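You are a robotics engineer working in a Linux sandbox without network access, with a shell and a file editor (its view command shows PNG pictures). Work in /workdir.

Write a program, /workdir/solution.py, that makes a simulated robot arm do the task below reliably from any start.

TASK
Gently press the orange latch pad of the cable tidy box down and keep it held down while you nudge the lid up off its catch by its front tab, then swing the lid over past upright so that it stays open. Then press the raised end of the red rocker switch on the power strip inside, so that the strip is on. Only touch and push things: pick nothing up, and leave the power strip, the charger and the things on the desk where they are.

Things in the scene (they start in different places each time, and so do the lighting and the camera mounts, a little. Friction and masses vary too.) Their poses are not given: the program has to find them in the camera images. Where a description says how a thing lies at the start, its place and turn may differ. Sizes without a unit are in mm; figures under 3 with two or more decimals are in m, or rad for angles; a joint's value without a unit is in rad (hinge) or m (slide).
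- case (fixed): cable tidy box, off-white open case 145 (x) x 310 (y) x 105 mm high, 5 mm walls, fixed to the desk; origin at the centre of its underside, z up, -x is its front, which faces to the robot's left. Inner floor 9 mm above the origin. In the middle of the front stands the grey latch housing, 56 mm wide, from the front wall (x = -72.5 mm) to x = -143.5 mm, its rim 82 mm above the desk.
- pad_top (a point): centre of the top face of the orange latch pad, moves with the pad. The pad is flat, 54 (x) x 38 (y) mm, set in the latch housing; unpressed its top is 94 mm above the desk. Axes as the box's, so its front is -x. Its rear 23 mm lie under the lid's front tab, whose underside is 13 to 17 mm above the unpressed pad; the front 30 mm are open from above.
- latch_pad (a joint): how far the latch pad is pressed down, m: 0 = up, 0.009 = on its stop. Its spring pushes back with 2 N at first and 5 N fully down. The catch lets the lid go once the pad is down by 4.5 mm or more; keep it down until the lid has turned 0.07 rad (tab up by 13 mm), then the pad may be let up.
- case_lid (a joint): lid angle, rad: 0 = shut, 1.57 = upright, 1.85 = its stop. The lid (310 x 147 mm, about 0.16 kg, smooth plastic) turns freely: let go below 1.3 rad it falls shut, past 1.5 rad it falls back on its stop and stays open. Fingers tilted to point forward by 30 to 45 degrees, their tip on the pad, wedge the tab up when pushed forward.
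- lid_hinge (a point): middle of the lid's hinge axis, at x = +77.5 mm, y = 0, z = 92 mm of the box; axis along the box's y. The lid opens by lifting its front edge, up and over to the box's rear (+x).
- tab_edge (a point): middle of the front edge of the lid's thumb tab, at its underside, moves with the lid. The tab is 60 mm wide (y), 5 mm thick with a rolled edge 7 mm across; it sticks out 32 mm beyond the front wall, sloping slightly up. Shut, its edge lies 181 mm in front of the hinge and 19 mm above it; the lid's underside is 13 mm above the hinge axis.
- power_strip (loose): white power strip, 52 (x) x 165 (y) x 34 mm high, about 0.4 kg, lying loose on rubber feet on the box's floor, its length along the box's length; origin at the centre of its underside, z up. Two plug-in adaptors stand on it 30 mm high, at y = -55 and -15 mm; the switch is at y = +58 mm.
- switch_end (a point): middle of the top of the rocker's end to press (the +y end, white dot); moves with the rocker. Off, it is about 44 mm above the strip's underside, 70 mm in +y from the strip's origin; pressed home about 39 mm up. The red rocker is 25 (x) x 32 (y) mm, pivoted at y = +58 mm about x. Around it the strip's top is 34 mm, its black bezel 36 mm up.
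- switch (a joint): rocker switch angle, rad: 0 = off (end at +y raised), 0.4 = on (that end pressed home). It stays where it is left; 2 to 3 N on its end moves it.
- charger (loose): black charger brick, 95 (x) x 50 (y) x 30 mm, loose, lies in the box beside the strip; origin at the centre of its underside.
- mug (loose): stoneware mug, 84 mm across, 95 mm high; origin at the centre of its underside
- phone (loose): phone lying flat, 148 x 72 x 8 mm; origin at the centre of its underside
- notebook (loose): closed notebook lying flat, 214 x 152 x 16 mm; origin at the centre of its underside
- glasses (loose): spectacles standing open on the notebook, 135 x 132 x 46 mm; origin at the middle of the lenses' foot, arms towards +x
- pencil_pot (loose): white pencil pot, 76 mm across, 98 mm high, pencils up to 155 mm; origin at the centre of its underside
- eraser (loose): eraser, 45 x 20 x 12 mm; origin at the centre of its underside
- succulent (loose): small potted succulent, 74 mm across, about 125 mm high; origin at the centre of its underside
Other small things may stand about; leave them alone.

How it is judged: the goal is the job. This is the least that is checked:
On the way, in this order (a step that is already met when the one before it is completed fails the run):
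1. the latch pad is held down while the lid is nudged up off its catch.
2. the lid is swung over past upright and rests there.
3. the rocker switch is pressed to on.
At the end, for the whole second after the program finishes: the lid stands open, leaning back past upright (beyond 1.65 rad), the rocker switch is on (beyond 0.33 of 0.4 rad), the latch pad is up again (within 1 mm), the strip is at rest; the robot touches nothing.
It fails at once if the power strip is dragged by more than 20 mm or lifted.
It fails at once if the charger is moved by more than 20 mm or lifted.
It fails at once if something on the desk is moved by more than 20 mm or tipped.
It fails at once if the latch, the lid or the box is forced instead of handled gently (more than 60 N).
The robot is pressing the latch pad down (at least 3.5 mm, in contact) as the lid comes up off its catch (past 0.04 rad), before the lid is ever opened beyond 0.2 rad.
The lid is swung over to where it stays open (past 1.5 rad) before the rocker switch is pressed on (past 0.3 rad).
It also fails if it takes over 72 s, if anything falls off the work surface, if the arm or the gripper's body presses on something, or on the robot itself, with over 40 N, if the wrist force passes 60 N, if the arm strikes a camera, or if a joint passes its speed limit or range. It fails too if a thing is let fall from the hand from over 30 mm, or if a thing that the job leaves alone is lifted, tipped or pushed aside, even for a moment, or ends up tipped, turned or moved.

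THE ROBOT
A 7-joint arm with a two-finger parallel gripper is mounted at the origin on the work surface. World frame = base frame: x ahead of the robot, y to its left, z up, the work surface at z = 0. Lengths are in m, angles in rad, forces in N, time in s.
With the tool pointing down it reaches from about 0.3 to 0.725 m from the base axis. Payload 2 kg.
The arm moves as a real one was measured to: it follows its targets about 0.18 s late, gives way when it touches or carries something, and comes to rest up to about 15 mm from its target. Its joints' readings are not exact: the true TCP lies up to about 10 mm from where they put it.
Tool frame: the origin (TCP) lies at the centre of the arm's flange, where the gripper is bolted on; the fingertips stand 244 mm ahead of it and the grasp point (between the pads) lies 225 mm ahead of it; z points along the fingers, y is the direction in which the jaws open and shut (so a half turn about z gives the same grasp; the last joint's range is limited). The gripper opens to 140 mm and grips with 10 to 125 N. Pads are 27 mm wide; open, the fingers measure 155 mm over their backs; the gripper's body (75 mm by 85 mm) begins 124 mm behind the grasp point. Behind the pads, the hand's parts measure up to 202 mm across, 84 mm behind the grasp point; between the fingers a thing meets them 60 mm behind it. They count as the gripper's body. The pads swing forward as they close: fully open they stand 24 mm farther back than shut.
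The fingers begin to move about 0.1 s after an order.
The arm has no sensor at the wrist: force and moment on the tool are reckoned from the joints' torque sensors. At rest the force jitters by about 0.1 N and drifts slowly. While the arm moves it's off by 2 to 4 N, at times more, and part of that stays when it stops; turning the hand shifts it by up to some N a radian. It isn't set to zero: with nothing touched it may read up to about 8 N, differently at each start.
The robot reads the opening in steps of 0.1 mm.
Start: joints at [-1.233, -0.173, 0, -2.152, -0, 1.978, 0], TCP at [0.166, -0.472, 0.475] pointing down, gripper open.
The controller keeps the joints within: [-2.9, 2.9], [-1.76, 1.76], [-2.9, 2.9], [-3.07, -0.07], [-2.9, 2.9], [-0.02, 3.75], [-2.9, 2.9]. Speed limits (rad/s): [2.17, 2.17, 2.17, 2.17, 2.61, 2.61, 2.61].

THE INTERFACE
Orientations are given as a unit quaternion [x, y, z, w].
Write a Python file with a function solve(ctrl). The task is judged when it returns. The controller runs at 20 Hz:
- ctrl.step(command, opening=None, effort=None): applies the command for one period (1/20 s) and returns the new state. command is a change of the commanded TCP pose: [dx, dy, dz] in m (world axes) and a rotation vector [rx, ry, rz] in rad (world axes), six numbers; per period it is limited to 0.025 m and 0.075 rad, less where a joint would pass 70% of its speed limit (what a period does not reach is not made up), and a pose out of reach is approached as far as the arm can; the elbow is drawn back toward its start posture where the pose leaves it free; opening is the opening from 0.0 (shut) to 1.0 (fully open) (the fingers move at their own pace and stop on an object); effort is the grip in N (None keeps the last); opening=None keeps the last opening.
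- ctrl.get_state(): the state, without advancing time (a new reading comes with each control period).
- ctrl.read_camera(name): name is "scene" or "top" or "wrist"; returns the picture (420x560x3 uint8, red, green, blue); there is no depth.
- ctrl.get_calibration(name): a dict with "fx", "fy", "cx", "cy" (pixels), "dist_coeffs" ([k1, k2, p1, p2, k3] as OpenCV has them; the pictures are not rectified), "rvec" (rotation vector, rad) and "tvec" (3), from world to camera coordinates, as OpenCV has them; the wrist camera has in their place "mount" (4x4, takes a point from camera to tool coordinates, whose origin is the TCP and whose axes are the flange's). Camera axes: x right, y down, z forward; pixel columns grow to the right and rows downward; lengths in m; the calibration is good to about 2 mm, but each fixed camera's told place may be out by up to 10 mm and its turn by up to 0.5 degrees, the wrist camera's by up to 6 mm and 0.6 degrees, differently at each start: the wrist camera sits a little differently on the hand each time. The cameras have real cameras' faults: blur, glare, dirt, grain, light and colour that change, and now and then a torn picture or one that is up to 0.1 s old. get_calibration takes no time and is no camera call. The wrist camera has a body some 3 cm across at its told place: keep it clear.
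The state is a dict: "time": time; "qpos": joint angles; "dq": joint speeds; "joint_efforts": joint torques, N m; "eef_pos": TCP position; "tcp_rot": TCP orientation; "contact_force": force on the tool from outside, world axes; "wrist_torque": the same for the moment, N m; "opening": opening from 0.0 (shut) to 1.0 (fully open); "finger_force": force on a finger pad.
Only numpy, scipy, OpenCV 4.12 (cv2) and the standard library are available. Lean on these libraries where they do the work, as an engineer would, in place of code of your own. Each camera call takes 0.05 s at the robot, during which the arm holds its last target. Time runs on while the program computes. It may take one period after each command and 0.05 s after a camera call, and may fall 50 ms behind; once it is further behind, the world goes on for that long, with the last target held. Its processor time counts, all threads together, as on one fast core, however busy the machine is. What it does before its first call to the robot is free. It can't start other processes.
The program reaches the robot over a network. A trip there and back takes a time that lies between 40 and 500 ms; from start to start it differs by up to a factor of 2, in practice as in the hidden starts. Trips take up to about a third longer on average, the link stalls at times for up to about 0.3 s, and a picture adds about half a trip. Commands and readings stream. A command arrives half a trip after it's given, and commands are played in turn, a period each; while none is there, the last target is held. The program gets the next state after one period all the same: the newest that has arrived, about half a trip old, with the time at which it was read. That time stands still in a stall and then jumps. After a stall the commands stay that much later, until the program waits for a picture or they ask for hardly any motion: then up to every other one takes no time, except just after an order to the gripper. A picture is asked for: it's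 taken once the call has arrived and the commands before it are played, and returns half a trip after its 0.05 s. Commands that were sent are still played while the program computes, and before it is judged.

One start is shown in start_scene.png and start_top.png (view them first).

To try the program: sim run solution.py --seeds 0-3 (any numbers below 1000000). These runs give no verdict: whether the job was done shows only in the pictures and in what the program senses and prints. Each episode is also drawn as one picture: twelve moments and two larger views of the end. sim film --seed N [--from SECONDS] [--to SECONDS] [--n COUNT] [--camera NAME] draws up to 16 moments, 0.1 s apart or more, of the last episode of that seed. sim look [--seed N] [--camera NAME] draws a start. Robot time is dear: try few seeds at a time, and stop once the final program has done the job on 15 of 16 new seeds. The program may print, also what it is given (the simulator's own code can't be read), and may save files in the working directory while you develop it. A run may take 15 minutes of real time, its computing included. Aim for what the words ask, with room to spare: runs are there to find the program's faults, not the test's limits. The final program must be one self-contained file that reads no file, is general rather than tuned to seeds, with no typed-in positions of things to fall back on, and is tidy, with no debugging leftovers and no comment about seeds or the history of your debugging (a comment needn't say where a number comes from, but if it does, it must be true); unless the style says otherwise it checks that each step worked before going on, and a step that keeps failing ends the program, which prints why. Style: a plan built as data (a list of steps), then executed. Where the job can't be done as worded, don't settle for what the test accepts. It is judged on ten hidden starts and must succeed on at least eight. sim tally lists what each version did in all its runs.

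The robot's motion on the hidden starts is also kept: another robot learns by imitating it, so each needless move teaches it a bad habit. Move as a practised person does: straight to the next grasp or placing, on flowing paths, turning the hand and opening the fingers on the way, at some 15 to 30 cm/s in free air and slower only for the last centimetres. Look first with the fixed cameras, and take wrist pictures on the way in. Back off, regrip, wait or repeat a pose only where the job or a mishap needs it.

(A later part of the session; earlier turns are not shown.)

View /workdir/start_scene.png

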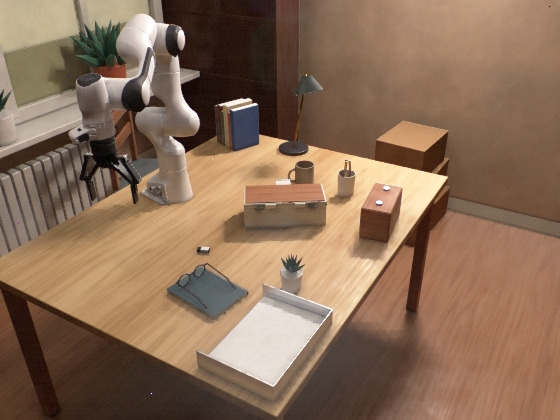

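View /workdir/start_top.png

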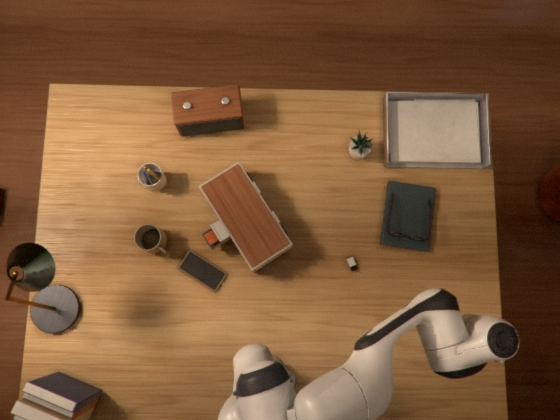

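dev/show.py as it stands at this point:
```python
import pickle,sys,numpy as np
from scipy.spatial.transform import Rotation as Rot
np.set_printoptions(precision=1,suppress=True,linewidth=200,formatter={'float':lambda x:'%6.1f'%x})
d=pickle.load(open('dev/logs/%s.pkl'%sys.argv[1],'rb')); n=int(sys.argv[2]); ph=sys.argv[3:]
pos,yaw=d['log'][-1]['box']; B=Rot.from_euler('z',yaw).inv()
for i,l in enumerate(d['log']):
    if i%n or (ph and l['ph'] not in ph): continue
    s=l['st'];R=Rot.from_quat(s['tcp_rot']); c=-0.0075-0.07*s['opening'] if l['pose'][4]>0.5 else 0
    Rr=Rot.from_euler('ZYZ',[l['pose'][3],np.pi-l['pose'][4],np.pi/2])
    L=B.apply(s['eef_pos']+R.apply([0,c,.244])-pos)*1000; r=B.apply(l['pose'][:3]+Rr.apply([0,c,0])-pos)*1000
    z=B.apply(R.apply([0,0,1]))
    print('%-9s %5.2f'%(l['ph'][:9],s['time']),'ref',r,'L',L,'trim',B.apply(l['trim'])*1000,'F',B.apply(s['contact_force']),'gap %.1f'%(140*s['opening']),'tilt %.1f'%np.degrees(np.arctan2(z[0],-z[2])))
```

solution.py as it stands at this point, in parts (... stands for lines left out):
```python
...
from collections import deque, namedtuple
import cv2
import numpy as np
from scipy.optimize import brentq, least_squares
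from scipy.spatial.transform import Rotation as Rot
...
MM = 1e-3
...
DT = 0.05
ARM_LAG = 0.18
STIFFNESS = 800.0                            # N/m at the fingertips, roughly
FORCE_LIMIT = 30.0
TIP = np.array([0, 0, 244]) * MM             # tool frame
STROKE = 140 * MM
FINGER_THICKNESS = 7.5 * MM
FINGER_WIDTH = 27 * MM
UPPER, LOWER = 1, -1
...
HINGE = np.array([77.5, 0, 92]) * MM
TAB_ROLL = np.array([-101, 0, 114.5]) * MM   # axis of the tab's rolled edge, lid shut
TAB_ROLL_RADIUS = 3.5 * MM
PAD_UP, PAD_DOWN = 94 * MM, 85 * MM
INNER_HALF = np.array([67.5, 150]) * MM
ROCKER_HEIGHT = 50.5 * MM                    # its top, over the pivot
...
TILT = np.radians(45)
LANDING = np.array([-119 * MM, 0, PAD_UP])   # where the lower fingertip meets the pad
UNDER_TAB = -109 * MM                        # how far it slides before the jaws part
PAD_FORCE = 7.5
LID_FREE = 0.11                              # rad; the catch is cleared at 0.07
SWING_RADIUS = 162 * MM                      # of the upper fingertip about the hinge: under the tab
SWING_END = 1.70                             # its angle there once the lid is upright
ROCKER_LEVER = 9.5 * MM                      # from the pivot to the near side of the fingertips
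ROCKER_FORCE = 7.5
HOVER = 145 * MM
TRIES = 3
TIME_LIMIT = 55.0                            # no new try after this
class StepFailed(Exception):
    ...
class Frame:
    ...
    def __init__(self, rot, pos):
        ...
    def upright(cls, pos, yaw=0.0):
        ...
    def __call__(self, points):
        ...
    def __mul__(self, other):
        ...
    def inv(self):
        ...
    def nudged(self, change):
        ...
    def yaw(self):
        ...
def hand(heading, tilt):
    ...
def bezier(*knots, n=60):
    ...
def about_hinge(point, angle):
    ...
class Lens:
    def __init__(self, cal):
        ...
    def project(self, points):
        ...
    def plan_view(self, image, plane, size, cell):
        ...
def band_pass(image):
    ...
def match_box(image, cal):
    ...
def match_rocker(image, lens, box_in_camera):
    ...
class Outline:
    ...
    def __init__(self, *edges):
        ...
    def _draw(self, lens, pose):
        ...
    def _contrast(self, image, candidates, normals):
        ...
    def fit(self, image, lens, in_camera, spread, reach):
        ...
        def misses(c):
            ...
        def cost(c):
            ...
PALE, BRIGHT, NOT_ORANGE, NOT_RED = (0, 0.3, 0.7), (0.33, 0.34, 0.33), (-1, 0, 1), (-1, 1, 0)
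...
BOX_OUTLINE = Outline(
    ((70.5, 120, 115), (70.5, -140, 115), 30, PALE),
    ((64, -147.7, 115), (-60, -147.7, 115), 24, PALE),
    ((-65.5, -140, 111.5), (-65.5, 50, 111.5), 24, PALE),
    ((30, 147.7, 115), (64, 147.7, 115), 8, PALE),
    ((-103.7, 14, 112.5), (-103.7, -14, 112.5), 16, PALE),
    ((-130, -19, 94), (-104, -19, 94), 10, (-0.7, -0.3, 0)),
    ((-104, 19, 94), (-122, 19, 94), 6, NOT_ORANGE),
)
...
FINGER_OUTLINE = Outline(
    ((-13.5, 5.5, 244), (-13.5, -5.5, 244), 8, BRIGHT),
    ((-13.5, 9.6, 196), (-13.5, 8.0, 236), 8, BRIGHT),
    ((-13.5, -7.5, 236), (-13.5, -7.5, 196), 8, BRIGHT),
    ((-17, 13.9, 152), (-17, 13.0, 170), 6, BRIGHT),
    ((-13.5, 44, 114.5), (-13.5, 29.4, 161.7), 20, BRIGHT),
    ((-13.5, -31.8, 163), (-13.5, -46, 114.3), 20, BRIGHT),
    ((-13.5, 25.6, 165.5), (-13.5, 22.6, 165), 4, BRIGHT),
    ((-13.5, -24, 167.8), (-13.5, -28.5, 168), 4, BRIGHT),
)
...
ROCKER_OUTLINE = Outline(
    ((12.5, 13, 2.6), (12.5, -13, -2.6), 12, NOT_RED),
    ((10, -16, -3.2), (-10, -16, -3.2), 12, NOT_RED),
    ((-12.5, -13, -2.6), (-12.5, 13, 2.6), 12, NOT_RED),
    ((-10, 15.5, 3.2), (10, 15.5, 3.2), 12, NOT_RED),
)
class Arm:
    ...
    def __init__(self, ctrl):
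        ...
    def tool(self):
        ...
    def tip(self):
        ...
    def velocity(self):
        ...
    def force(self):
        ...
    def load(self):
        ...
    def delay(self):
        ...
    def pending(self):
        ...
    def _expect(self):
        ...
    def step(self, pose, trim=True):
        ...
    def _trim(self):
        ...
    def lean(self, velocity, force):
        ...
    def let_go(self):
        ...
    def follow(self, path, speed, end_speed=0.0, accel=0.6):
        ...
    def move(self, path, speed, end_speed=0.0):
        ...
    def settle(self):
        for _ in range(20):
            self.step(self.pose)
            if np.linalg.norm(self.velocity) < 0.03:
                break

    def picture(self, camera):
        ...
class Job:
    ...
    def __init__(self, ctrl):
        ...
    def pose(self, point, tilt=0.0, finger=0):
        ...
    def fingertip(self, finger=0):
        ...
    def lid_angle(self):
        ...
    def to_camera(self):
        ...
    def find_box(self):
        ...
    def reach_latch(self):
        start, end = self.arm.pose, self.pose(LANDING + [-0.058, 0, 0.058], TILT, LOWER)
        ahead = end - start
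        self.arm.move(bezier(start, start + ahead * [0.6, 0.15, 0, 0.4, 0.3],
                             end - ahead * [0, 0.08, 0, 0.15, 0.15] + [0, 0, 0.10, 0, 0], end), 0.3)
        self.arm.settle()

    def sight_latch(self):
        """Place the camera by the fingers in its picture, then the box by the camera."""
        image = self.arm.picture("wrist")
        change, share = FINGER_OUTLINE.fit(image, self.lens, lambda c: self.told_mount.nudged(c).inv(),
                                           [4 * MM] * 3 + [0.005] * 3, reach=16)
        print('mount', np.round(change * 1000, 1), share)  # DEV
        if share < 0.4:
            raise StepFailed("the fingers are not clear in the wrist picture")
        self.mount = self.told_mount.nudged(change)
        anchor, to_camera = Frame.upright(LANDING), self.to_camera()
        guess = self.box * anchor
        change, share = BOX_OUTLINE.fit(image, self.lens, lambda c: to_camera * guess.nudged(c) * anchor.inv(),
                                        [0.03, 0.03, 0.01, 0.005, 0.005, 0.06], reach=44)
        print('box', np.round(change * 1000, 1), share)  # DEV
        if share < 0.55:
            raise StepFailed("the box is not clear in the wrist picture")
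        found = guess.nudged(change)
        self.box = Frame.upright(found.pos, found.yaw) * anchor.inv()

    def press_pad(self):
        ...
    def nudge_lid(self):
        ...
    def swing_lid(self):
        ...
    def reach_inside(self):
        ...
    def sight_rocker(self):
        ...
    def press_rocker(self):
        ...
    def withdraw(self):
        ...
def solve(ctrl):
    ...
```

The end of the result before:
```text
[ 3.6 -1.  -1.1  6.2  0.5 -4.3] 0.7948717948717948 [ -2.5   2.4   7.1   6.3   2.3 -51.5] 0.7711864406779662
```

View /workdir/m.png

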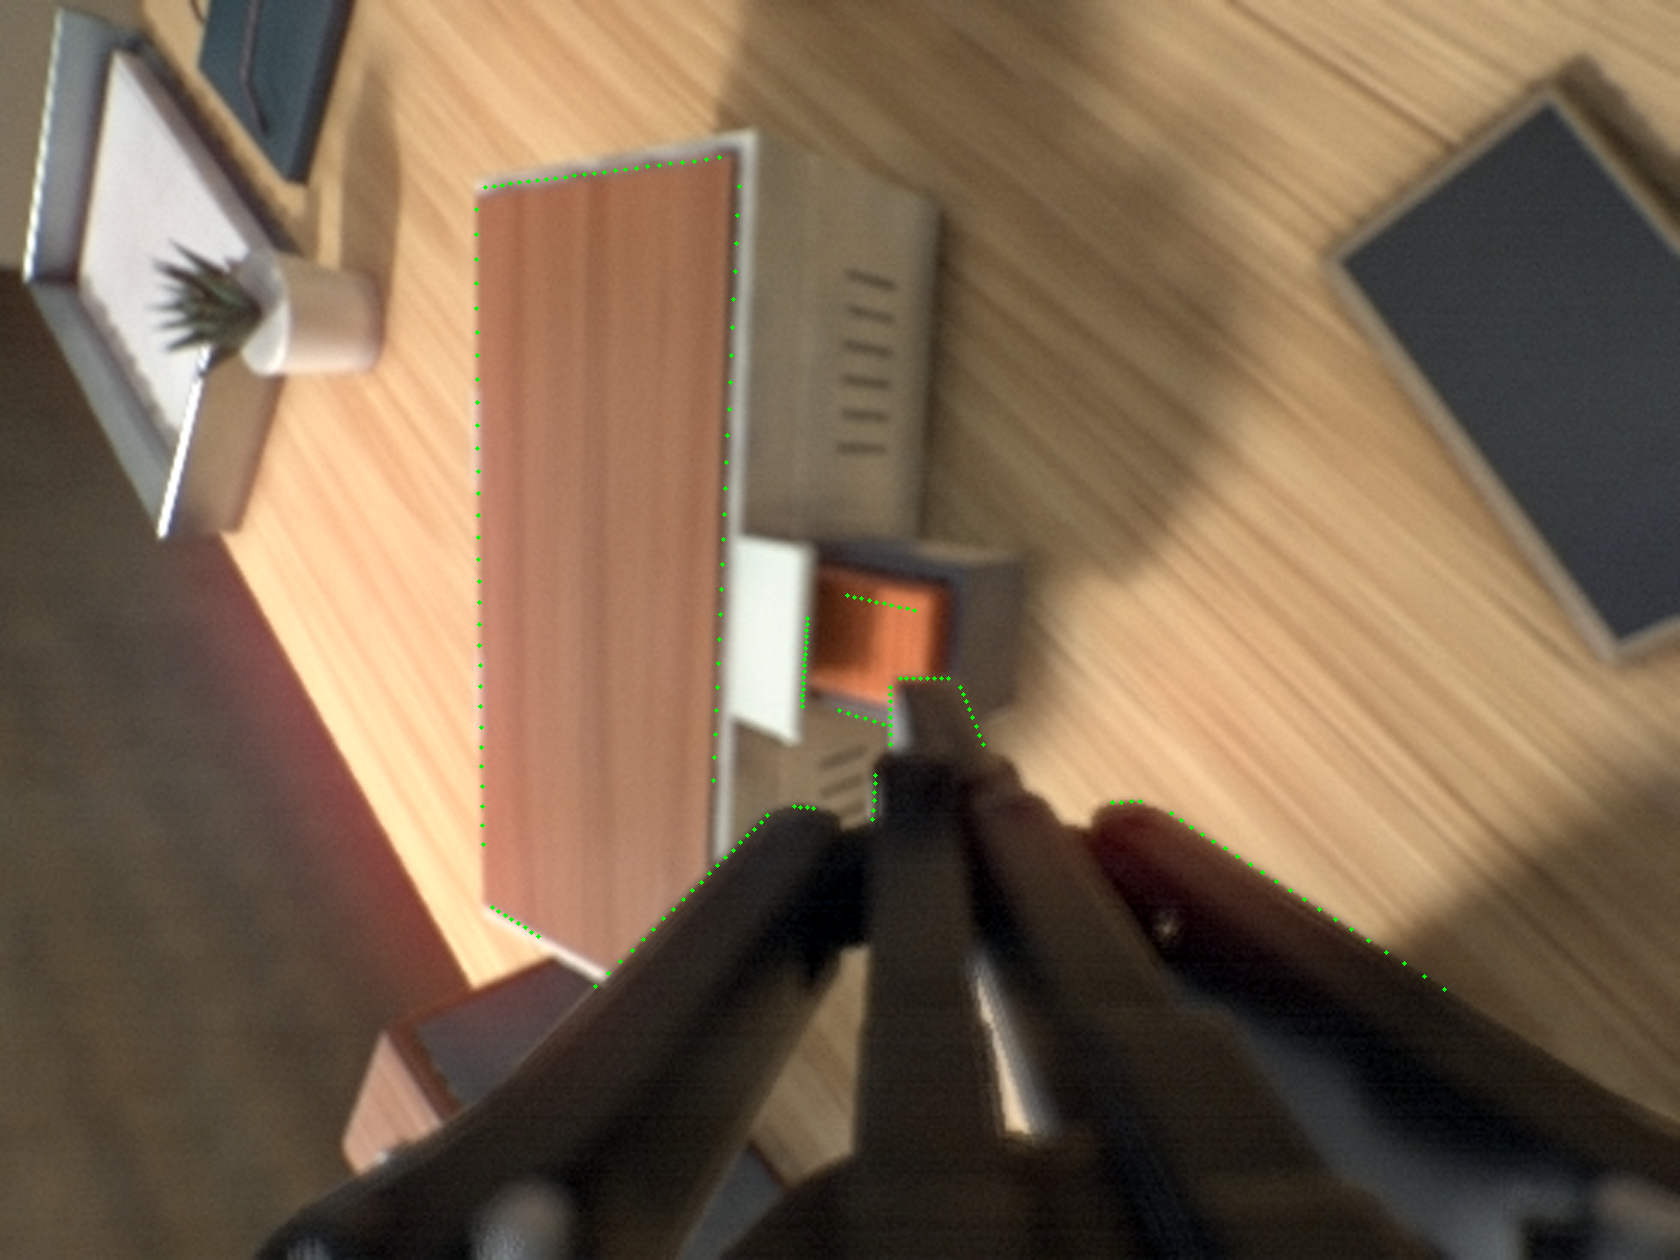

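```bash
cd /workdir; python3 - <<'E'
s=open('solution.py').read()
s=s.replace("""        for _ in range(20):
            self.step(self.pose)
            if np.linalg.norm(self.velocity) < 0.03:
                break
""","""        \"\"\"Let the hand catch up with its target, so that a picture and the joints' readings agree.\"\"\"
        for _ in range(20):
            rot, time = self.tool.rot, self.state["time"]
            self.step(self.pose)
            turned = (self.tool.rot * rot.inv()).magnitude()
            if np.linalg.norm(self.velocity) < 0.035 and turned < 0.1 * (self.state["time"] - time):
                break
""")
s=s.replace("[0.03, 0.03, 0.01, 0.005, 0.005, 0.06]","[0.03, 0.03, 0.01, 0.012, 0.012, 0.06]")
s=s.replace("[0.6, 0.15, 0, 0.4, 0.3]","[0.6, 0.15, 0, 0.45, 0.3]").replace("[0, 0.08, 0, 0.15, 0.15]","[0, 0.08, 0, 0, 0.05]")
open('solution.py','w').write(s)
E
cat > dev/go.sh <<'E'
cd /workdir; cat solution.py dev/wrap.py > dev/run.py; sim run dev/run.py --seeds $1
E
cat > dev/pics.py <<'E'
import pickle,cv2,sys,numpy as np
rows=[]
for f in sys.argv[1:]:
    d=pickle.load(open('dev/logs/%s.pkl'%f,'rb'));P=[p['im'] for p in d['pics'] if p['n']=='wrist']
    rows.append(np.hstack((P+[P[0]*0]*3)[:3]))
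cv2.imwrite('m.png',np.vstack(rows)[...,::-1])
E
sh dev/go.sh 1; python3 dev/show.py 31049 2 | tail -n +30; python3 dev/pics.py 31049
```

View /workdir/m.png

```text
seed 1: ran (19.98 s, 0.12 s of it while the program computed)
  peaks (forces smoothed over 0.04 s; joint_speed as a share of its limit): {'wrist_N': 16.62, 'joint_speed': 0.46}
  printed:
    top [0.535 0.069 0.   ] -0.9162978572970231 0.8439556360244751
    mount [ 3.7 -1.4 -0.5  3.1  0.  -4.7] 0.7692307692307693
    box [ 18.6   2.8   6.6  28.1 -28.7  20.8] 0.7711864406779662
    pressed [-102.38264218    2.11770922   81.98735399] [-4.49224618 -1.60278783 11.15423324] -0.03553369375897778
    nudged [-113.38522824    2.7344675    84.86199532] [-82.90881687   1.79387904 114.03636153] [-4.48928768 -2.84930369  7.40868054] 0.03675000000000002
    swung [ 74.6880731   -6.92197389 253.52775997]
    rocker [ 19.5 107.   50.5] 0.3211796283721924
    rocker fit [  0.1   2.4   0.1  -0.   -0.  -40. ] 0.9375
    switch [ 1.51571709 -2.35424157  3.88214727] [-4.01603416 -1.42091039  8.17415558]
    LOG /workdir/dev/logs/31049.pkl
seed 1 drawn, picture: /workdir/pics/film_7_1.png
1 run
reach_lat  3.23 ref [-194.0   -2.6  152.0] L [-164.3  -50.3  185.3] trim [  -3.7    1.1   -1.6] F [  -3.2    2.3   -3.4] gap 0.0 tilt 43.3
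reach_lat  3.33 ref [-195.7   -1.2  148.4] L [-177.6  -34.8  174.6] trim [  -2.8    1.8   -1.8] F [  -5.0    2.8   -2.6] gap 0.0 tilt 44.7
reach_lat  3.43 ref [-195.7   -1.2  148.4] L [-188.3  -22.3  161.1] trim [  -1.6    2.7   -1.9] F [  -4.0    3.1   -2.8] gap 0.0 tilt 45.7
reach_lat  3.53 ref [-195.7   -1.2  148.4] L [-193.9  -15.8  150.3] trim [  -0.6    4.5   -1.0] F [  -4.4    3.3   -5.0] gap 0.0 tilt 45.9
reach_lat  3.62 ref [-195.7   -1.2  148.4] L [-196.7  -11.2  143.3] trim [   0.0    6.9    1.1] F [  -3.6    2.1   -4.8] gap 0.0 tilt 45.4
reach_lat  3.73 ref [-195.7   -1.2  148.4] L [-198.0   -6.7  139.4] trim [   0.1    9.0    3.9] F [  -4.5    3.0   -3.9] gap 0.0 tilt 44.5
reach_lat  3.83 ref [-195.7   -1.2  148.4] L [-197.7   -2.7  139.2] trim [   0.0    9.8    6.6] F [  -4.1    2.5   -4.8] gap 0.0 tilt 43.8
reach_lat  3.93 ref [-195.7   -1.2  148.4] L [-196.8    1.5  141.5] trim [  -0.2    8.7    8.5] F [  -3.2    3.4   -1.9] gap 0.0 tilt 43.7
reach_lat  4.03 ref [-195.7   -1.2  148.4] L [-197.2    5.0  143.6] trim [  -0.1    6.2    9.5] F [  -5.3    2.0   -3.5] gap 0.0 tilt 43.6
reach_lat  4.12 ref [-195.7   -1.2  148.4] L [-198.0    7.6  145.4] trim [   0.6    2.8    9.9] F [  -3.2    1.8   -3.4] gap 0.0 tilt 43.5
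press_pad  4.62 ref [-194.7   -1.2  148.0] L [-200.4    7.6  151.3] trim [   1.6   -0.8   10.0] F [  -3.7    1.2   -2.7] gap 0.0 tilt 42.9
press_pad  4.72 ref [-189.5   -1.0  145.8] L [-200.6    7.6  152.0] trim [   3.6   -3.0    7.2] F [  -4.4    2.0   -3.1] gap 0.0 tilt 43.0
press_pad  4.82 ref [-181.2   -0.8  142.1] L [-200.5    7.4  152.3] trim [   4.9   -5.2    5.6] F [  -4.3    3.0   -2.5] gap 0.0 tilt 43.0
press_pad  4.92 ref [-173.7   -0.6  138.2] L [-199.2    5.9  152.2] trim [   4.6   -7.1    5.1] F [  -4.4    1.7   -2.7] gap 0.0 tilt 43.1
press_pad  5.02 ref [-166.9   -0.5  134.4] L [-195.1    2.1  150.1] trim [   3.9   -7.5    4.8] F [  -4.2    3.9   -0.4] gap 0.0 tilt 43.2
press_pad  5.12 ref [-160.8   -0.4  130.7] L [-189.0   -2.0  145.1] trim [   3.7   -6.5    4.9] F [  -4.5    3.5   -1.2] gap 0.0 tilt 42.9
press_pad  5.22 ref [-155.2   -0.3  127.0] L [-181.8   -5.7  139.7] trim [   4.0   -4.5    5.7] F [  -4.3    3.6   -2.6] gap 0.0 tilt 42.6
press_pad  5.32 ref [-150.1   -0.2  123.5] L [-174.5   -7.6  136.5] trim [   4.4   -1.9    6.6] F [  -4.4    3.1   -1.5] gap 0.0 tilt 42.8
press_pad  5.41 ref [-145.4   -0.2  120.1] L [-167.6   -7.8  135.3] trim [   4.4    0.3    6.6] F [  -4.0    1.1   -2.1] gap 0.0 tilt 43.3
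press_pad  5.52 ref [-141.2   -0.1  116.8] L [-157.9   -6.5  135.8] trim [   3.6    2.0    5.3] F [  -4.0    3.2   -2.3] gap 0.0 tilt 44.1
press_pad  5.61 ref [-137.3   -0.1  113.7] L [-150.2   -5.2  135.6] trim [   1.8    2.9    2.4] F [  -4.7    2.0   -2.9] gap 0.0 tilt 44.7
press_pad  5.71 ref [-133.8   -0.1  110.7] L [-143.6   -4.3  132.5] trim [  -0.4    3.5   -0.6] F [  -3.1    1.8   -3.0] gap 0.0 tilt 45.1
press_pad  5.82 ref [-130.6   -0.0  107.9] L [-139.9   -3.3  126.2] trim [  -2.0    4.1   -2.9] F [  -3.8    1.8   -3.3] gap 0.0 tilt 44.7
press_pad  5.92 ref [-127.6   -0.0  105.2] L [-139.2   -0.3  120.0] trim [  -2.5    4.1   -3.4] F [  -4.7    1.7   -1.7] gap 0.0 tilt 44.0
press_pad  6.02 ref [-124.9   -0.0  102.7] L [-140.0    4.2  114.7] trim [  -1.9    2.8   -2.7] F [  -3.5    3.0   -3.4] gap 0.0 tilt 43.2
press_pad  6.12 ref [-122.4   -0.0  100.3] L [-140.7    6.7  109.4] trim [  -0.3   -0.0   -1.0] F [  -3.8    1.2   -2.8] gap 0.0 tilt 42.5
press_pad  6.22 ref [-120.1   -0.0   98.1] L [-140.1    6.8  104.8] trim [   2.1   -2.5    1.3] F [  -4.6    1.9   -1.7] gap 0.0 tilt 42.3
press_pad  6.31 ref [-117.9   -0.0   96.6] L [-137.9    5.7  101.8] trim [   4.5   -4.1    3.5] F [  -4.3    1.8   -2.7] gap 0.0 tilt 42.4
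press_pad  6.42 ref [-115.7   -0.0   94.3] L [-134.4    3.2   99.1] trim [   4.5   -4.1    3.5] F [  -5.0    2.5   -2.6] gap 0.0 tilt 42.8
press_pad  6.52 ref [-113.5   -0.0   91.8] L [-129.3    0.7   97.4] trim [   4.5   -4.1    3.5] F [  -4.1    2.3   -2.4] gap 0.0 tilt 43.1
press_pad  6.62 ref [-111.3   -0.0   89.3] L [-123.0   -1.3   96.7] trim [   4.5   -4.1    3.5] F [  -3.7    2.4   -2.4] gap 0.0 tilt 43.3
press_pad  6.72 ref [-109.1   -0.0   87.6] L [-119.3   -2.2   95.9] trim [   4.5   -4.1    3.5] F [  -3.9    1.8   -2.7] gap 0.0 tilt 43.2
press_pad  6.82 ref [-106.9   -0.0   85.8] L [-118.4   -2.2   94.4] trim [   4.5   -4.1    3.5] F [  -6.1    2.4   -0.5] gap -0.0 tilt 43.0
press_pad  6.92 ref [-104.7   -0.0   84.4] L [-118.0   -2.0   93.3] trim [   4.5   -4.1    3.5] F [  -6.2    2.0   -0.5] gap -0.0 tilt 42.9
press_pad  7.02 ref [-102.5   -0.0   83.5] L [-116.9   -1.6   92.4] trim [   4.5   -4.1    3.5] F [  -4.9    2.0    0.7] gap -0.0 tilt 42.9
press_pad  7.11 ref [-100.3   -0.0   82.5] L [-115.4   -1.0   91.5] trim [   4.5   -4.1    3.5] F [  -6.8    0.5    0.5] gap -0.0 tilt 43.0
press_pad  7.22 ref [ -98.1   -0.0   80.9] L [-113.2   -0.3   90.5] trim [   4.5   -4.1    3.5] F [  -6.5    1.0    1.0] gap -0.0 tilt 43.0
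press_pad  7.32 ref [ -95.9   -0.0   79.7] L [-111.0    0.3   89.8] trim [   4.5   -4.1    3.5] F [  -7.3    0.6    2.0] gap -0.0 tilt 43.1
press_pad  7.42 ref [ -93.7   -0.0   79.4] L [-108.9    0.8   89.2] trim [   4.5   -4.1    3.5] F [  -7.6    0.2    1.3] gap -0.0 tilt 43.1
press_pad  7.51 ref [ -93.7   -0.0   78.4] L [-107.1    1.2   88.3] trim [   4.5   -4.1    3.5] F [  -8.0    0.8    2.1] gap -0.0 tilt 43.1
press_pad  7.62 ref [ -93.7   -0.0   77.3] L [-105.1    1.6   87.3] trim [   4.5   -4.1    3.5] F [  -8.2    1.6    1.0] gap -0.0 tilt 43.1
press_pad  7.71 ref [ -93.7   -0.0   76.4] L [-103.4    2.0   86.8] trim [   4.5   -4.1    3.5] F [  -7.2    2.4    2.4] gap -0.0 tilt 43.1
press_pad  7.82 ref [ -93.7   -0.0   76.0] L [-102.4    2.2   86.0] trim [   4.5   -4.1    3.5] F [  -7.1    1.6    3.4] gap -0.0 tilt 43.1
press_pad  7.92 ref [ -93.7   -0.0   76.1] L [-102.4    2.2   85.2] trim [   4.5   -4.1    3.5] F [  -8.7   -0.2    5.3] gap -0.0 tilt 43.1
press_pad  8.01 ref [ -93.7   -0.0   76.8] L [-102.4    2.1   85.1] trim [   4.5   -4.1    3.5] F [  -8.8    0.3    8.5] gap -0.0 tilt 43.2
nudge_lid  8.12 ref [ -94.3   -0.0   79.5] L [-102.4    2.1   85.0] trim [   4.5   -4.1    3.5] F [ -11.4   -0.8   11.8] gap -0.0 tilt 43.4
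nudge_lid  8.21 ref [ -95.6   -0.0   82.7] L [-102.4    2.1   84.9] trim [   4.5   -4.1    3.5] F [ -12.1   -0.2   12.1] gap -0.0 tilt 43.5
nudge_lid  8.32 ref [ -96.8   -0.0   85.9] L [-102.4    2.1   84.9] trim [   4.5   -4.1    3.5] F [ -11.2   -0.2   11.3] gap -0.0 tilt 43.5
nudge_lid  8.41 ref [ -98.8   -0.0   88.4] L [-103.0    2.2   84.7] trim [   4.5   -4.1    3.5] F [  -9.9    0.1    9.1] gap 2.2 tilt 43.6
nudge_lid  8.52 ref [-101.5   -0.0   90.1] L [-103.0    2.1   85.0] trim [   4.5   -4.1    3.5] F [  -4.1    1.4    4.6] gap 6.2 tilt 43.8
nudge_lid  8.62 ref [-103.9   -0.0   87.5] L [-103.4    2.2   85.4] trim [   4.5   -4.1    3.5] F [ -11.9   -0.4    3.1] gap 9.7 tilt 43.8
nudge_lid  8.72 ref [-106.4   -0.0   85.4] L [-105.4    2.4   85.8] trim [   4.5   -4.1    3.5] F [ -11.9   -1.7    3.3] gap 13.2 tilt 43.7
nudge_lid  8.82 ref [-108.9   -0.0   85.1] L [-107.2    2.5   87.0] trim [   4.5   -4.1    3.5] F [ -10.1   -1.4    3.9] gap 16.7 tilt 43.7
nudge_lid  8.92 ref [-111.4   -0.0   85.6] L [-109.3    2.6   86.6] trim [   4.5   -4.1    3.5] F [ -11.0   -1.5    4.0] gap 20.2 tilt 43.7
nudge_lid  9.02 ref [-113.8   -0.0   85.6] L [-111.4    2.7   85.4] trim [   4.5   -4.1    3.5] F [  -9.5   -0.9    3.0] gap 23.7 tilt 43.7
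nudge_lid  9.12 ref [-116.3   -0.0   85.0] L [-113.4    2.7   84.9] trim [   4.5   -4.1    3.5] F [  -8.2   -1.8    6.4] gap 27.2 tilt 43.8
swing_lid  9.22 ref [-114.1    2.2   85.4] L [-115.0    2.8   85.0] trim [   0.1    0.0   -0.3] F [  -9.0   -0.2    4.8] gap 30.7 tilt 43.9
swing_lid  9.32 ref [-114.9    2.1   87.8] L [-116.7    2.9   85.0] trim [   0.4   -0.0   -1.2] F [  -9.8    0.6    4.0] gap 34.3 tilt 44.0
swing_lid  9.42 ref [-114.5    1.9   94.0] L [-117.9    2.9   85.2] trim [   0.8   -0.1   -1.9] F [  -4.9    0.9    1.5] gap 36.6 tilt 44.0
swing_lid  9.51 ref [-112.3    1.5  103.8] L [-117.9    2.8   85.3] trim [   1.4   -0.1   -1.9] F [  -3.7    2.2    1.6] gap 36.6 tilt 44.0
swing_lid  9.62 ref [-108.5    1.1  116.0] L [-117.8    2.9   85.7] trim [   1.8   -0.1   -1.5] F [  -5.3    1.9    1.6] gap 36.7 tilt 43.9
swing_lid  9.72 ref [-102.0    0.7  129.9] L [-117.5    2.9   87.7] trim [   2.1   -0.2   -1.4] F [  -7.8    0.8    0.4] gap 36.7 tilt 43.8
swing_lid  9.82 ref [ -94.1    0.2  143.4] L [-116.3    3.1   92.6] trim [   2.2   -0.3   -1.4] F [  -7.0    1.1   -2.2] gap 36.7 tilt 43.8
swing_lid  9.92 ref [ -84.9   -0.0  156.3] L [-112.6    3.0  101.3] trim [   2.0   -0.5   -1.3] F [  -6.3    1.7   -3.6] gap 36.2 tilt 43.9
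swing_lid 10.02 ref [ -73.5   -0.0  169.7] L [-105.1    2.9  113.9] trim [   1.5   -0.7   -1.1] F [  -6.5    2.0   -3.2] gap 32.4 tilt 44.1
swing_lid 10.12 ref [ -61.2    0.0  182.4] L [ -96.2    2.7  128.6] trim [   0.9   -0.9   -0.7] F [  -6.2    2.5   -3.6] gap 28.3 tilt 44.2
swing_lid 10.21 ref [ -48.3   -0.0  194.0] L [ -87.0    2.4  142.2] trim [   0.3   -1.1   -0.3] F [  -3.8    0.5   -4.9] gap 24.9 tilt 44.3
swing_lid 10.31 ref [ -34.5    0.0  204.8] L [ -76.1    2.1  156.6] trim [  -0.1   -1.3    0.1] F [  -5.4    2.8   -2.7] gap 21.0 tilt 44.4
swing_lid 10.42 ref [ -19.8    0.0  215.0] L [ -63.3    1.5  171.6] trim [  -0.5   -1.4    0.5] F [  -5.4    3.1   -3.4] gap 16.6 tilt 44.3
swing_lid 10.52 ref [  -4.7    0.0  223.9] L [ -50.9    1.0  184.5] trim [  -0.7   -1.4    0.9] F [  -5.2    2.6   -3.9] gap 12.7 tilt 44.3
swing_lid 10.62 ref [  11.0    0.0  231.4] L [ -37.8    0.2  196.9] trim [  -0.9   -1.3    1.2] F [  -4.7    2.3   -3.5] gap 8.8 tilt 44.4
swing_lid 10.72 ref [  27.4    0.0  237.2] L [ -23.7   -0.9  208.7] trim [  -1.0   -1.1    1.4] F [  -3.8    2.3   -3.0] gap 4.9 tilt 44.6
swing_lid 10.80 ref [  43.7   -0.0  241.0] L [ -12.0   -1.8  217.5] trim [  -1.0   -0.7    1.5] F [  -3.4    2.7   -3.5] gap 2.4 tilt 44.8
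swing_lid 10.92 ref [  58.8    0.0  243.2] L [   3.4   -2.9  227.8] trim [  -0.8   -0.2    1.3] F [  -5.1    2.5   -4.4] gap 0.0 tilt 44.9
swing_lid 11.01 ref [  70.2    0.0  243.4] L [  15.0   -3.7  233.5] trim [  -0.7    0.4    1.0] F [  -3.8    2.7   -2.9] gap -0.0 tilt 45.0
swing_lid 11.11 ref [  78.8    0.0  243.0] L [  28.9   -4.7  238.2] trim [  -0.5    1.1    0.5] F [  -4.3    2.5   -4.3] gap -0.0 tilt 45.2
swing_lid 11.22 ref [  84.6    0.0  242.4] L [  44.6   -5.7  241.6] trim [  -0.4    2.2   -0.0] F [  -4.1    1.5   -2.9] gap -0.0 tilt 45.3
swing_lid 11.32 ref [  86.7    0.0  242.2] L [  58.2   -6.3  242.9] trim [  -0.4    3.5   -0.5] F [  -4.6    3.8   -1.5] gap -0.0 tilt 45.3
reach_ins 11.42 ref [  86.6    0.8  241.6] L [  69.4   -6.6  242.4] trim [  -0.4    5.1   -0.8] F [  -2.9    2.1   -2.9] gap -0.0 tilt 45.2
reach_ins 11.52 ref [  83.0    3.2  240.4] L [  77.3   -5.6  240.8] trim [  -0.4    6.7   -0.5] F [  -3.4    2.4   -2.6] gap -0.0 tilt 45.0
reach_ins 11.62 ref [  74.9    9.0  237.2] L [  81.7   -3.3  238.8] trim [  -0.5    7.7    0.5] F [  -4.0    0.6   -3.4] gap -0.0 tilt 44.7
reach_ins 11.72 ref [  63.3   17.8  231.9] L [  84.0   -0.6  237.4] trim [  -1.2    8.0    2.0] F [  -3.6    1.3   -3.1] gap -0.0 tilt 44.4
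reach_ins 11.82 ref [  49.2   29.9  223.8] L [  83.8    1.8  237.0] trim [  -2.3    7.5    3.4] F [  -2.6   -0.1   -2.9] gap -0.0 tilt 43.8
reach_ins 11.92 ref [  42.2   43.4  217.0] L [  86.3    6.9  243.3] trim [  -2.8    6.8    3.8] F [  -2.9    1.2   -3.1] gap -0.0 tilt 43.0
reach_ins 12.02 ref [  30.4   57.4  204.8] L [  78.4   14.0  242.7] trim [  -3.0    5.9    3.0] F [  -1.2    1.0   -2.5] gap -0.0 tilt 40.9
reach_ins 12.12 ref [  20.2   71.8  191.2] L [  65.7   23.2  239.7] trim [  -2.7    5.4    1.9] F [  -3.3    2.6   -1.8] gap -0.0 tilt 37.3
reach_ins 12.22 ref [  11.7   86.5  176.4] L [  50.8   35.0  234.4] trim [  -2.1    5.1    0.7] F [  -5.3    2.0   -1.7] gap -0.0 tilt 32.8
reach_ins 12.32 ref [   5.9   98.8  163.2] L [  37.6   47.1  226.2] trim [  -1.1    4.7   -0.6] F [  -3.3    1.2   -2.6] gap -0.0 tilt 27.8
reach_ins 12.42 ref [   2.4  107.8  153.2] L [  27.1   59.5  214.5] trim [  -0.3    4.4   -1.6] F [  -4.3    1.4    0.3] gap -0.0 tilt 22.5
reach_ins 12.52 ref [   0.6  113.0  147.3] L [  19.2   72.3  199.6] trim [   0.4    4.0   -2.2] F [  -3.7    1.3    0.3] gap -0.0 tilt 17.0
reach_ins 12.61 ref [   0.0  115.0  145.0] L [  14.4   83.7  184.2] trim [   0.7    3.7   -2.6] F [  -3.1    2.5    0.1] gap -0.0 tilt 12.2
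reach_ins 12.71 ref [   0.0  115.0  145.0] L [  11.4   94.7  166.8] trim [   0.4    3.7   -2.5] F [  -1.4    2.2   -1.1] gap -0.0 tilt 7.7
reach_ins 12.82 ref [   0.0  115.0  145.0] L [   9.7  103.8  150.3] trim [  -0.8    4.1   -1.5] F [  -0.4    3.4   -1.3] gap -0.0 tilt 4.1
reach_ins 12.92 ref [   0.0  115.0  145.0] L [   8.3  109.5  139.9] trim [  -3.4    5.4    1.0] F [  -1.0    2.1   -2.0] gap 0.0 tilt 2.1
reach_ins 13.02 ref [   0.0  115.0  145.0] L [   6.7  113.1  135.4] trim [  -6.1    6.7    4.2] F [  -0.7    0.8   -0.8] gap 0.0 tilt 1.2
reach_ins 13.11 ref [   0.0  115.0  145.0] L [   4.3  115.7  135.6] trim [  -7.8    7.1    6.9] F [  -1.5    1.4   -1.7] gap 0.0 tilt 0.9
reach_ins 13.21 ref [   0.0  115.0  145.0] L [   0.7  119.5  137.3] trim [  -7.8    5.8    8.7] F [  -2.4    1.7    0.3] gap 0.0 tilt 0.7
reach_ins 13.32 ref [   0.0  115.0  145.0] L [  -3.0  122.8  140.0] trim [  -6.3    3.0    9.7] F [  -2.5    2.8   -0.8] gap 0.0 tilt 0.6
reach_ins 13.41 ref [   0.0  115.0  145.0] L [  -5.3  124.4  142.7] trim [  -3.8   -0.6    9.8] F [  -2.1    1.5   -0.8] gap 0.0 tilt 0.6
reach_ins 13.51 ref [   0.0  115.0  145.0] L [  -6.4  124.6  145.5] trim [  -1.3   -3.8    9.2] F [  -2.8    3.1    0.2] gap 0.0 tilt 0.6
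press_roc 13.93 ref [   1.8  116.5  143.2] L [   4.2  117.7  151.2] trim [  -2.6   -4.2    6.2] F [  -3.0    1.9   -2.7] gap 0.0 tilt 0.6
press_roc 14.03 ref [   6.9  120.8  137.7] L [   4.7  117.4  151.1] trim [  -5.6   -3.6    3.5] F [  -3.0    2.3   -1.4] gap 0.0 tilt 0.6
press_roc 14.13 ref [  12.0  125.2  130.1] L [   4.5  117.3  150.8] trim [  -7.1   -3.7    1.6] F [  -3.1    2.4   -1.1] gap 0.0 tilt 0.6
press_roc 14.23 ref [  15.5  128.2  122.4] L [   4.7  116.7  149.6] trim [  -8.0   -3.8    0.3] F [  -2.7    3.3   -0.7] gap 0.0 tilt 0.6
press_roc 14.33 ref [  17.6  129.9  114.8] L [   5.2  115.7  146.8] trim [  -8.7   -3.6    0.0] F [  -2.2    1.4    0.5] gap 0.0 tilt 0.8
press_roc 14.43 ref [  18.8  130.9  107.8] L [   6.2  115.8  140.9] trim [  -8.9   -2.5    0.6] F [  -3.0    2.0   -1.9] gap 0.0 tilt 0.9
press_roc 14.52 ref [  19.5  131.5  101.3] L [   7.4  116.8  133.6] trim [  -8.2   -0.8    1.7] F [  -3.2    2.1   -0.5] gap 0.0 tilt 0.9
press_roc 14.62 ref [  19.9  131.8   95.4] L [   9.2  118.4  122.9] trim [  -6.8    1.3    2.7] F [  -2.9    2.6   -0.8] gap 0.0 tilt 0.8
press_roc 14.73 ref [  20.1  132.0   89.9] L [  10.5  119.8  112.9] trim [  -5.1    3.7    3.5] F [  -1.6    1.8   -0.2] gap 0.0 tilt 0.8
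press_roc 14.83 ref [  20.3  132.2   84.8] L [  11.3  120.9  105.5] trim [  -3.2    6.0    4.0] F [  -3.0    3.4   -1.4] gap 0.0 tilt 0.7
press_roc 14.93 ref [  20.4  132.2   80.1] L [  12.3  122.4  100.1] trim [  -1.5    8.0    4.3] F [  -3.4    1.1   -0.4] gap 0.0 tilt 0.7
press_roc 15.03 ref [  20.4  132.3   75.7] L [  13.6  124.2   96.4] trim [  -0.1    9.6    4.3] F [  -1.3    1.5   -1.1] gap 0.0 tilt 0.8
press_roc 15.13 ref [  20.5  132.3   71.5] L [  15.4  126.6   92.4] trim [   0.7   10.5    4.1] F [  -1.9    1.4    0.3] gap 0.0 tilt 0.8
press_roc 15.23 ref [  20.5  132.3   67.6] L [  17.2  128.8   88.4] trim [   1.1   10.8    3.9] F [  -2.9    2.3   -2.5] gap 0.0 tilt 0.8
press_roc 15.32 ref [  20.5  132.3   64.0] L [  18.7  130.5   84.4] trim [   1.1   10.7    3.6] F [  -1.6    1.9   -1.3] gap 0.0 tilt 0.8
press_roc 15.43 ref [  20.5  132.3   60.5] L [  20.0  130.8   79.7] trim [   0.7   10.5    3.4] F [  -1.9    1.6    0.9] gap -0.0 tilt 0.7
press_roc 15.53 ref [  20.5  132.4   57.2] L [  20.7  130.7   75.9] trim [   0.3   10.7    3.2] F [  -2.8    1.1   -0.5] gap -0.0 tilt 0.6
press_roc 15.63 ref [  20.5  132.4   54.1] L [  21.2  130.6   72.5] trim [  -0.0   11.1    2.9] F [  -2.0   -0.6   -0.1] gap -0.0 tilt 0.6
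press_roc 15.72 ref [  20.5  132.4   53.5] L [  21.4  130.5   70.0] trim [  -0.4   11.5    2.6] F [  -2.9    0.0    0.7] gap -0.0 tilt 0.6
press_roc 15.83 ref [  20.5  132.4   52.5] L [  21.7  130.5   66.8] trim [  -0.4   11.5    2.6] F [  -3.2   -1.0    0.9] gap -0.0 tilt 0.6
press_roc 15.93 ref [  20.5  132.4   50.3] L [  21.8  130.4   64.4] trim [  -0.4   11.5    2.6] F [  -3.3   -1.3    2.4] gap -0.0 tilt 0.6
press_roc 16.03 ref [  20.5  132.4   49.4] L [  21.8  130.4   62.4] trim [  -0.4   11.5    2.6] F [  -2.8   -2.9    2.7] gap -0.0 tilt 0.6
press_roc 16.13 ref [  20.5  132.4   48.2] L [  21.8  130.3   61.5] trim [  -0.4   11.5    2.6] F [  -1.6   -1.9    2.5] gap -0.0 tilt 0.6
press_roc 16.23 ref [  20.5  132.4   47.1] L [  21.8  130.3   60.8] trim [  -0.4   11.5    2.6] F [  -2.4   -1.9    3.2] gap -0.0 tilt 0.6
press_roc 16.32 ref [  20.5  132.4   45.8] L [  21.8  130.3   60.0] trim [  -0.4   11.5    2.6] F [  -2.9   -0.9    2.5] gap -0.0 tilt 0.6
press_roc 16.43 ref [  20.5  132.4   44.3] L [  21.8  130.2   59.1] trim [  -0.4   11.5    2.6] F [  -2.0   -1.9    3.1] gap -0.0 tilt 0.6
press_roc 16.52 ref [  20.5  132.4   43.0] L [  21.9  130.2   58.2] trim [  -0.4   11.5    2.6] F [  -3.1   -1.2    2.7] gap -0.0 tilt 0.6
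press_roc 16.62 ref [  20.5  132.4   41.7] L [  21.9  130.1   57.2] trim [  -0.4   11.5    2.6] F [  -3.6   -1.4    3.6] gap -0.0 tilt 0.6
press_roc 16.73 ref [  20.5  132.4   41.0] L [  22.0  130.1   56.0] trim [  -0.4   11.5    2.6] F [  -3.0   -2.4    3.9] gap -0.0 tilt 0.6
press_roc 16.82 ref [  20.5  132.4   40.1] L [  22.0  130.0   54.9] trim [  -0.4   11.5    2.6] F [  -3.0   -2.8    3.4] gap -0.0 tilt 0.6
press_roc 16.93 ref [  20.5  132.4   39.1] L [  22.0  130.0   54.6] trim [  -0.4   11.5    2.6] F [  -3.8   -2.9    7.3] gap -0.0 tilt 0.5
press_roc 17.03 ref [  20.5  132.4   40.5] L [  22.0  130.0   54.4] trim [  -0.4   11.5    2.6] F [  -3.5   -3.5    8.6] gap -0.0 tilt 0.5
withdraw  17.13 ref [  22.0  130.0   57.4] L [  22.0  130.0   54.4] trim [   0.0   -0.0    0.0] F [  -4.1   -3.7    9.2] gap -0.0 tilt 0.5
withdraw  17.23 ref [  22.0  130.0   66.0] L [  22.0  130.0   54.4] trim [   0.0    0.0    0.0] F [  -4.1   -3.4    9.1] gap -0.0 tilt 0.5
withdraw  17.33 ref [  22.0  130.0   80.5] L [  22.0  130.0   54.5] trim [   0.0    0.0    0.2] F [  -4.1   -2.6    6.2] gap -0.0 tilt 0.5
withdraw  17.43 ref [  22.0  130.0   99.7] L [  22.0  130.0   54.7] trim [   0.0    0.0    0.4] F [  -3.5   -0.9    1.9] gap -0.0 tilt 0.4
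withdraw  17.53 ref [  22.0  130.0  118.9] L [  22.1  130.1   55.2] trim [  -0.0    0.0    0.4] F [  -3.2    0.2   -3.4] gap -0.0 tilt 0.3
withdraw  17.63 ref [  22.0  130.0  133.4] L [  22.7  130.2   58.6] trim [  -0.1   -0.1    0.4] F [  -3.7    0.4   -5.7] gap -0.0 tilt 0.3
withdraw  17.72 ref [  22.0  130.0  142.1] L [  23.0  130.4   67.7] trim [  -0.3   -0.1    0.5] F [  -3.9    2.1   -4.9] gap -0.0 tilt 0.3
withdraw  17.82 ref [  22.0  130.0  145.0] L [  23.6  130.5   88.8] trim [  -0.5   -0.2    0.5] F [  -4.0    3.3   -3.5] gap -0.0 tilt 0.4
withdraw  17.93 ref [  22.0  130.0  145.0] L [  24.3  131.0  113.8] trim [  -0.9   -0.3    0.5] F [  -4.4    1.8   -0.1] gap -0.0 tilt 0.7
withdraw  18.02 ref [  22.0  130.0  145.0] L [  25.4  132.0  132.2] trim [  -1.8   -0.8    0.5] F [  -2.6    2.5   -0.1] gap -0.0 tilt 1.0
withdraw  18.12 ref [  22.0  130.0  145.0] L [  25.6  131.7  143.9] trim [  -3.0   -1.5    0.4] F [  -1.0    1.1    1.0] gap -0.0 tilt 1.1
withdraw  18.23 ref [  22.0  130.0  145.0] L [  25.2  131.1  146.8] trim [  -3.9   -1.8   -0.2] F [  -1.1    0.4    0.0] gap -0.0 tilt 1.1
```

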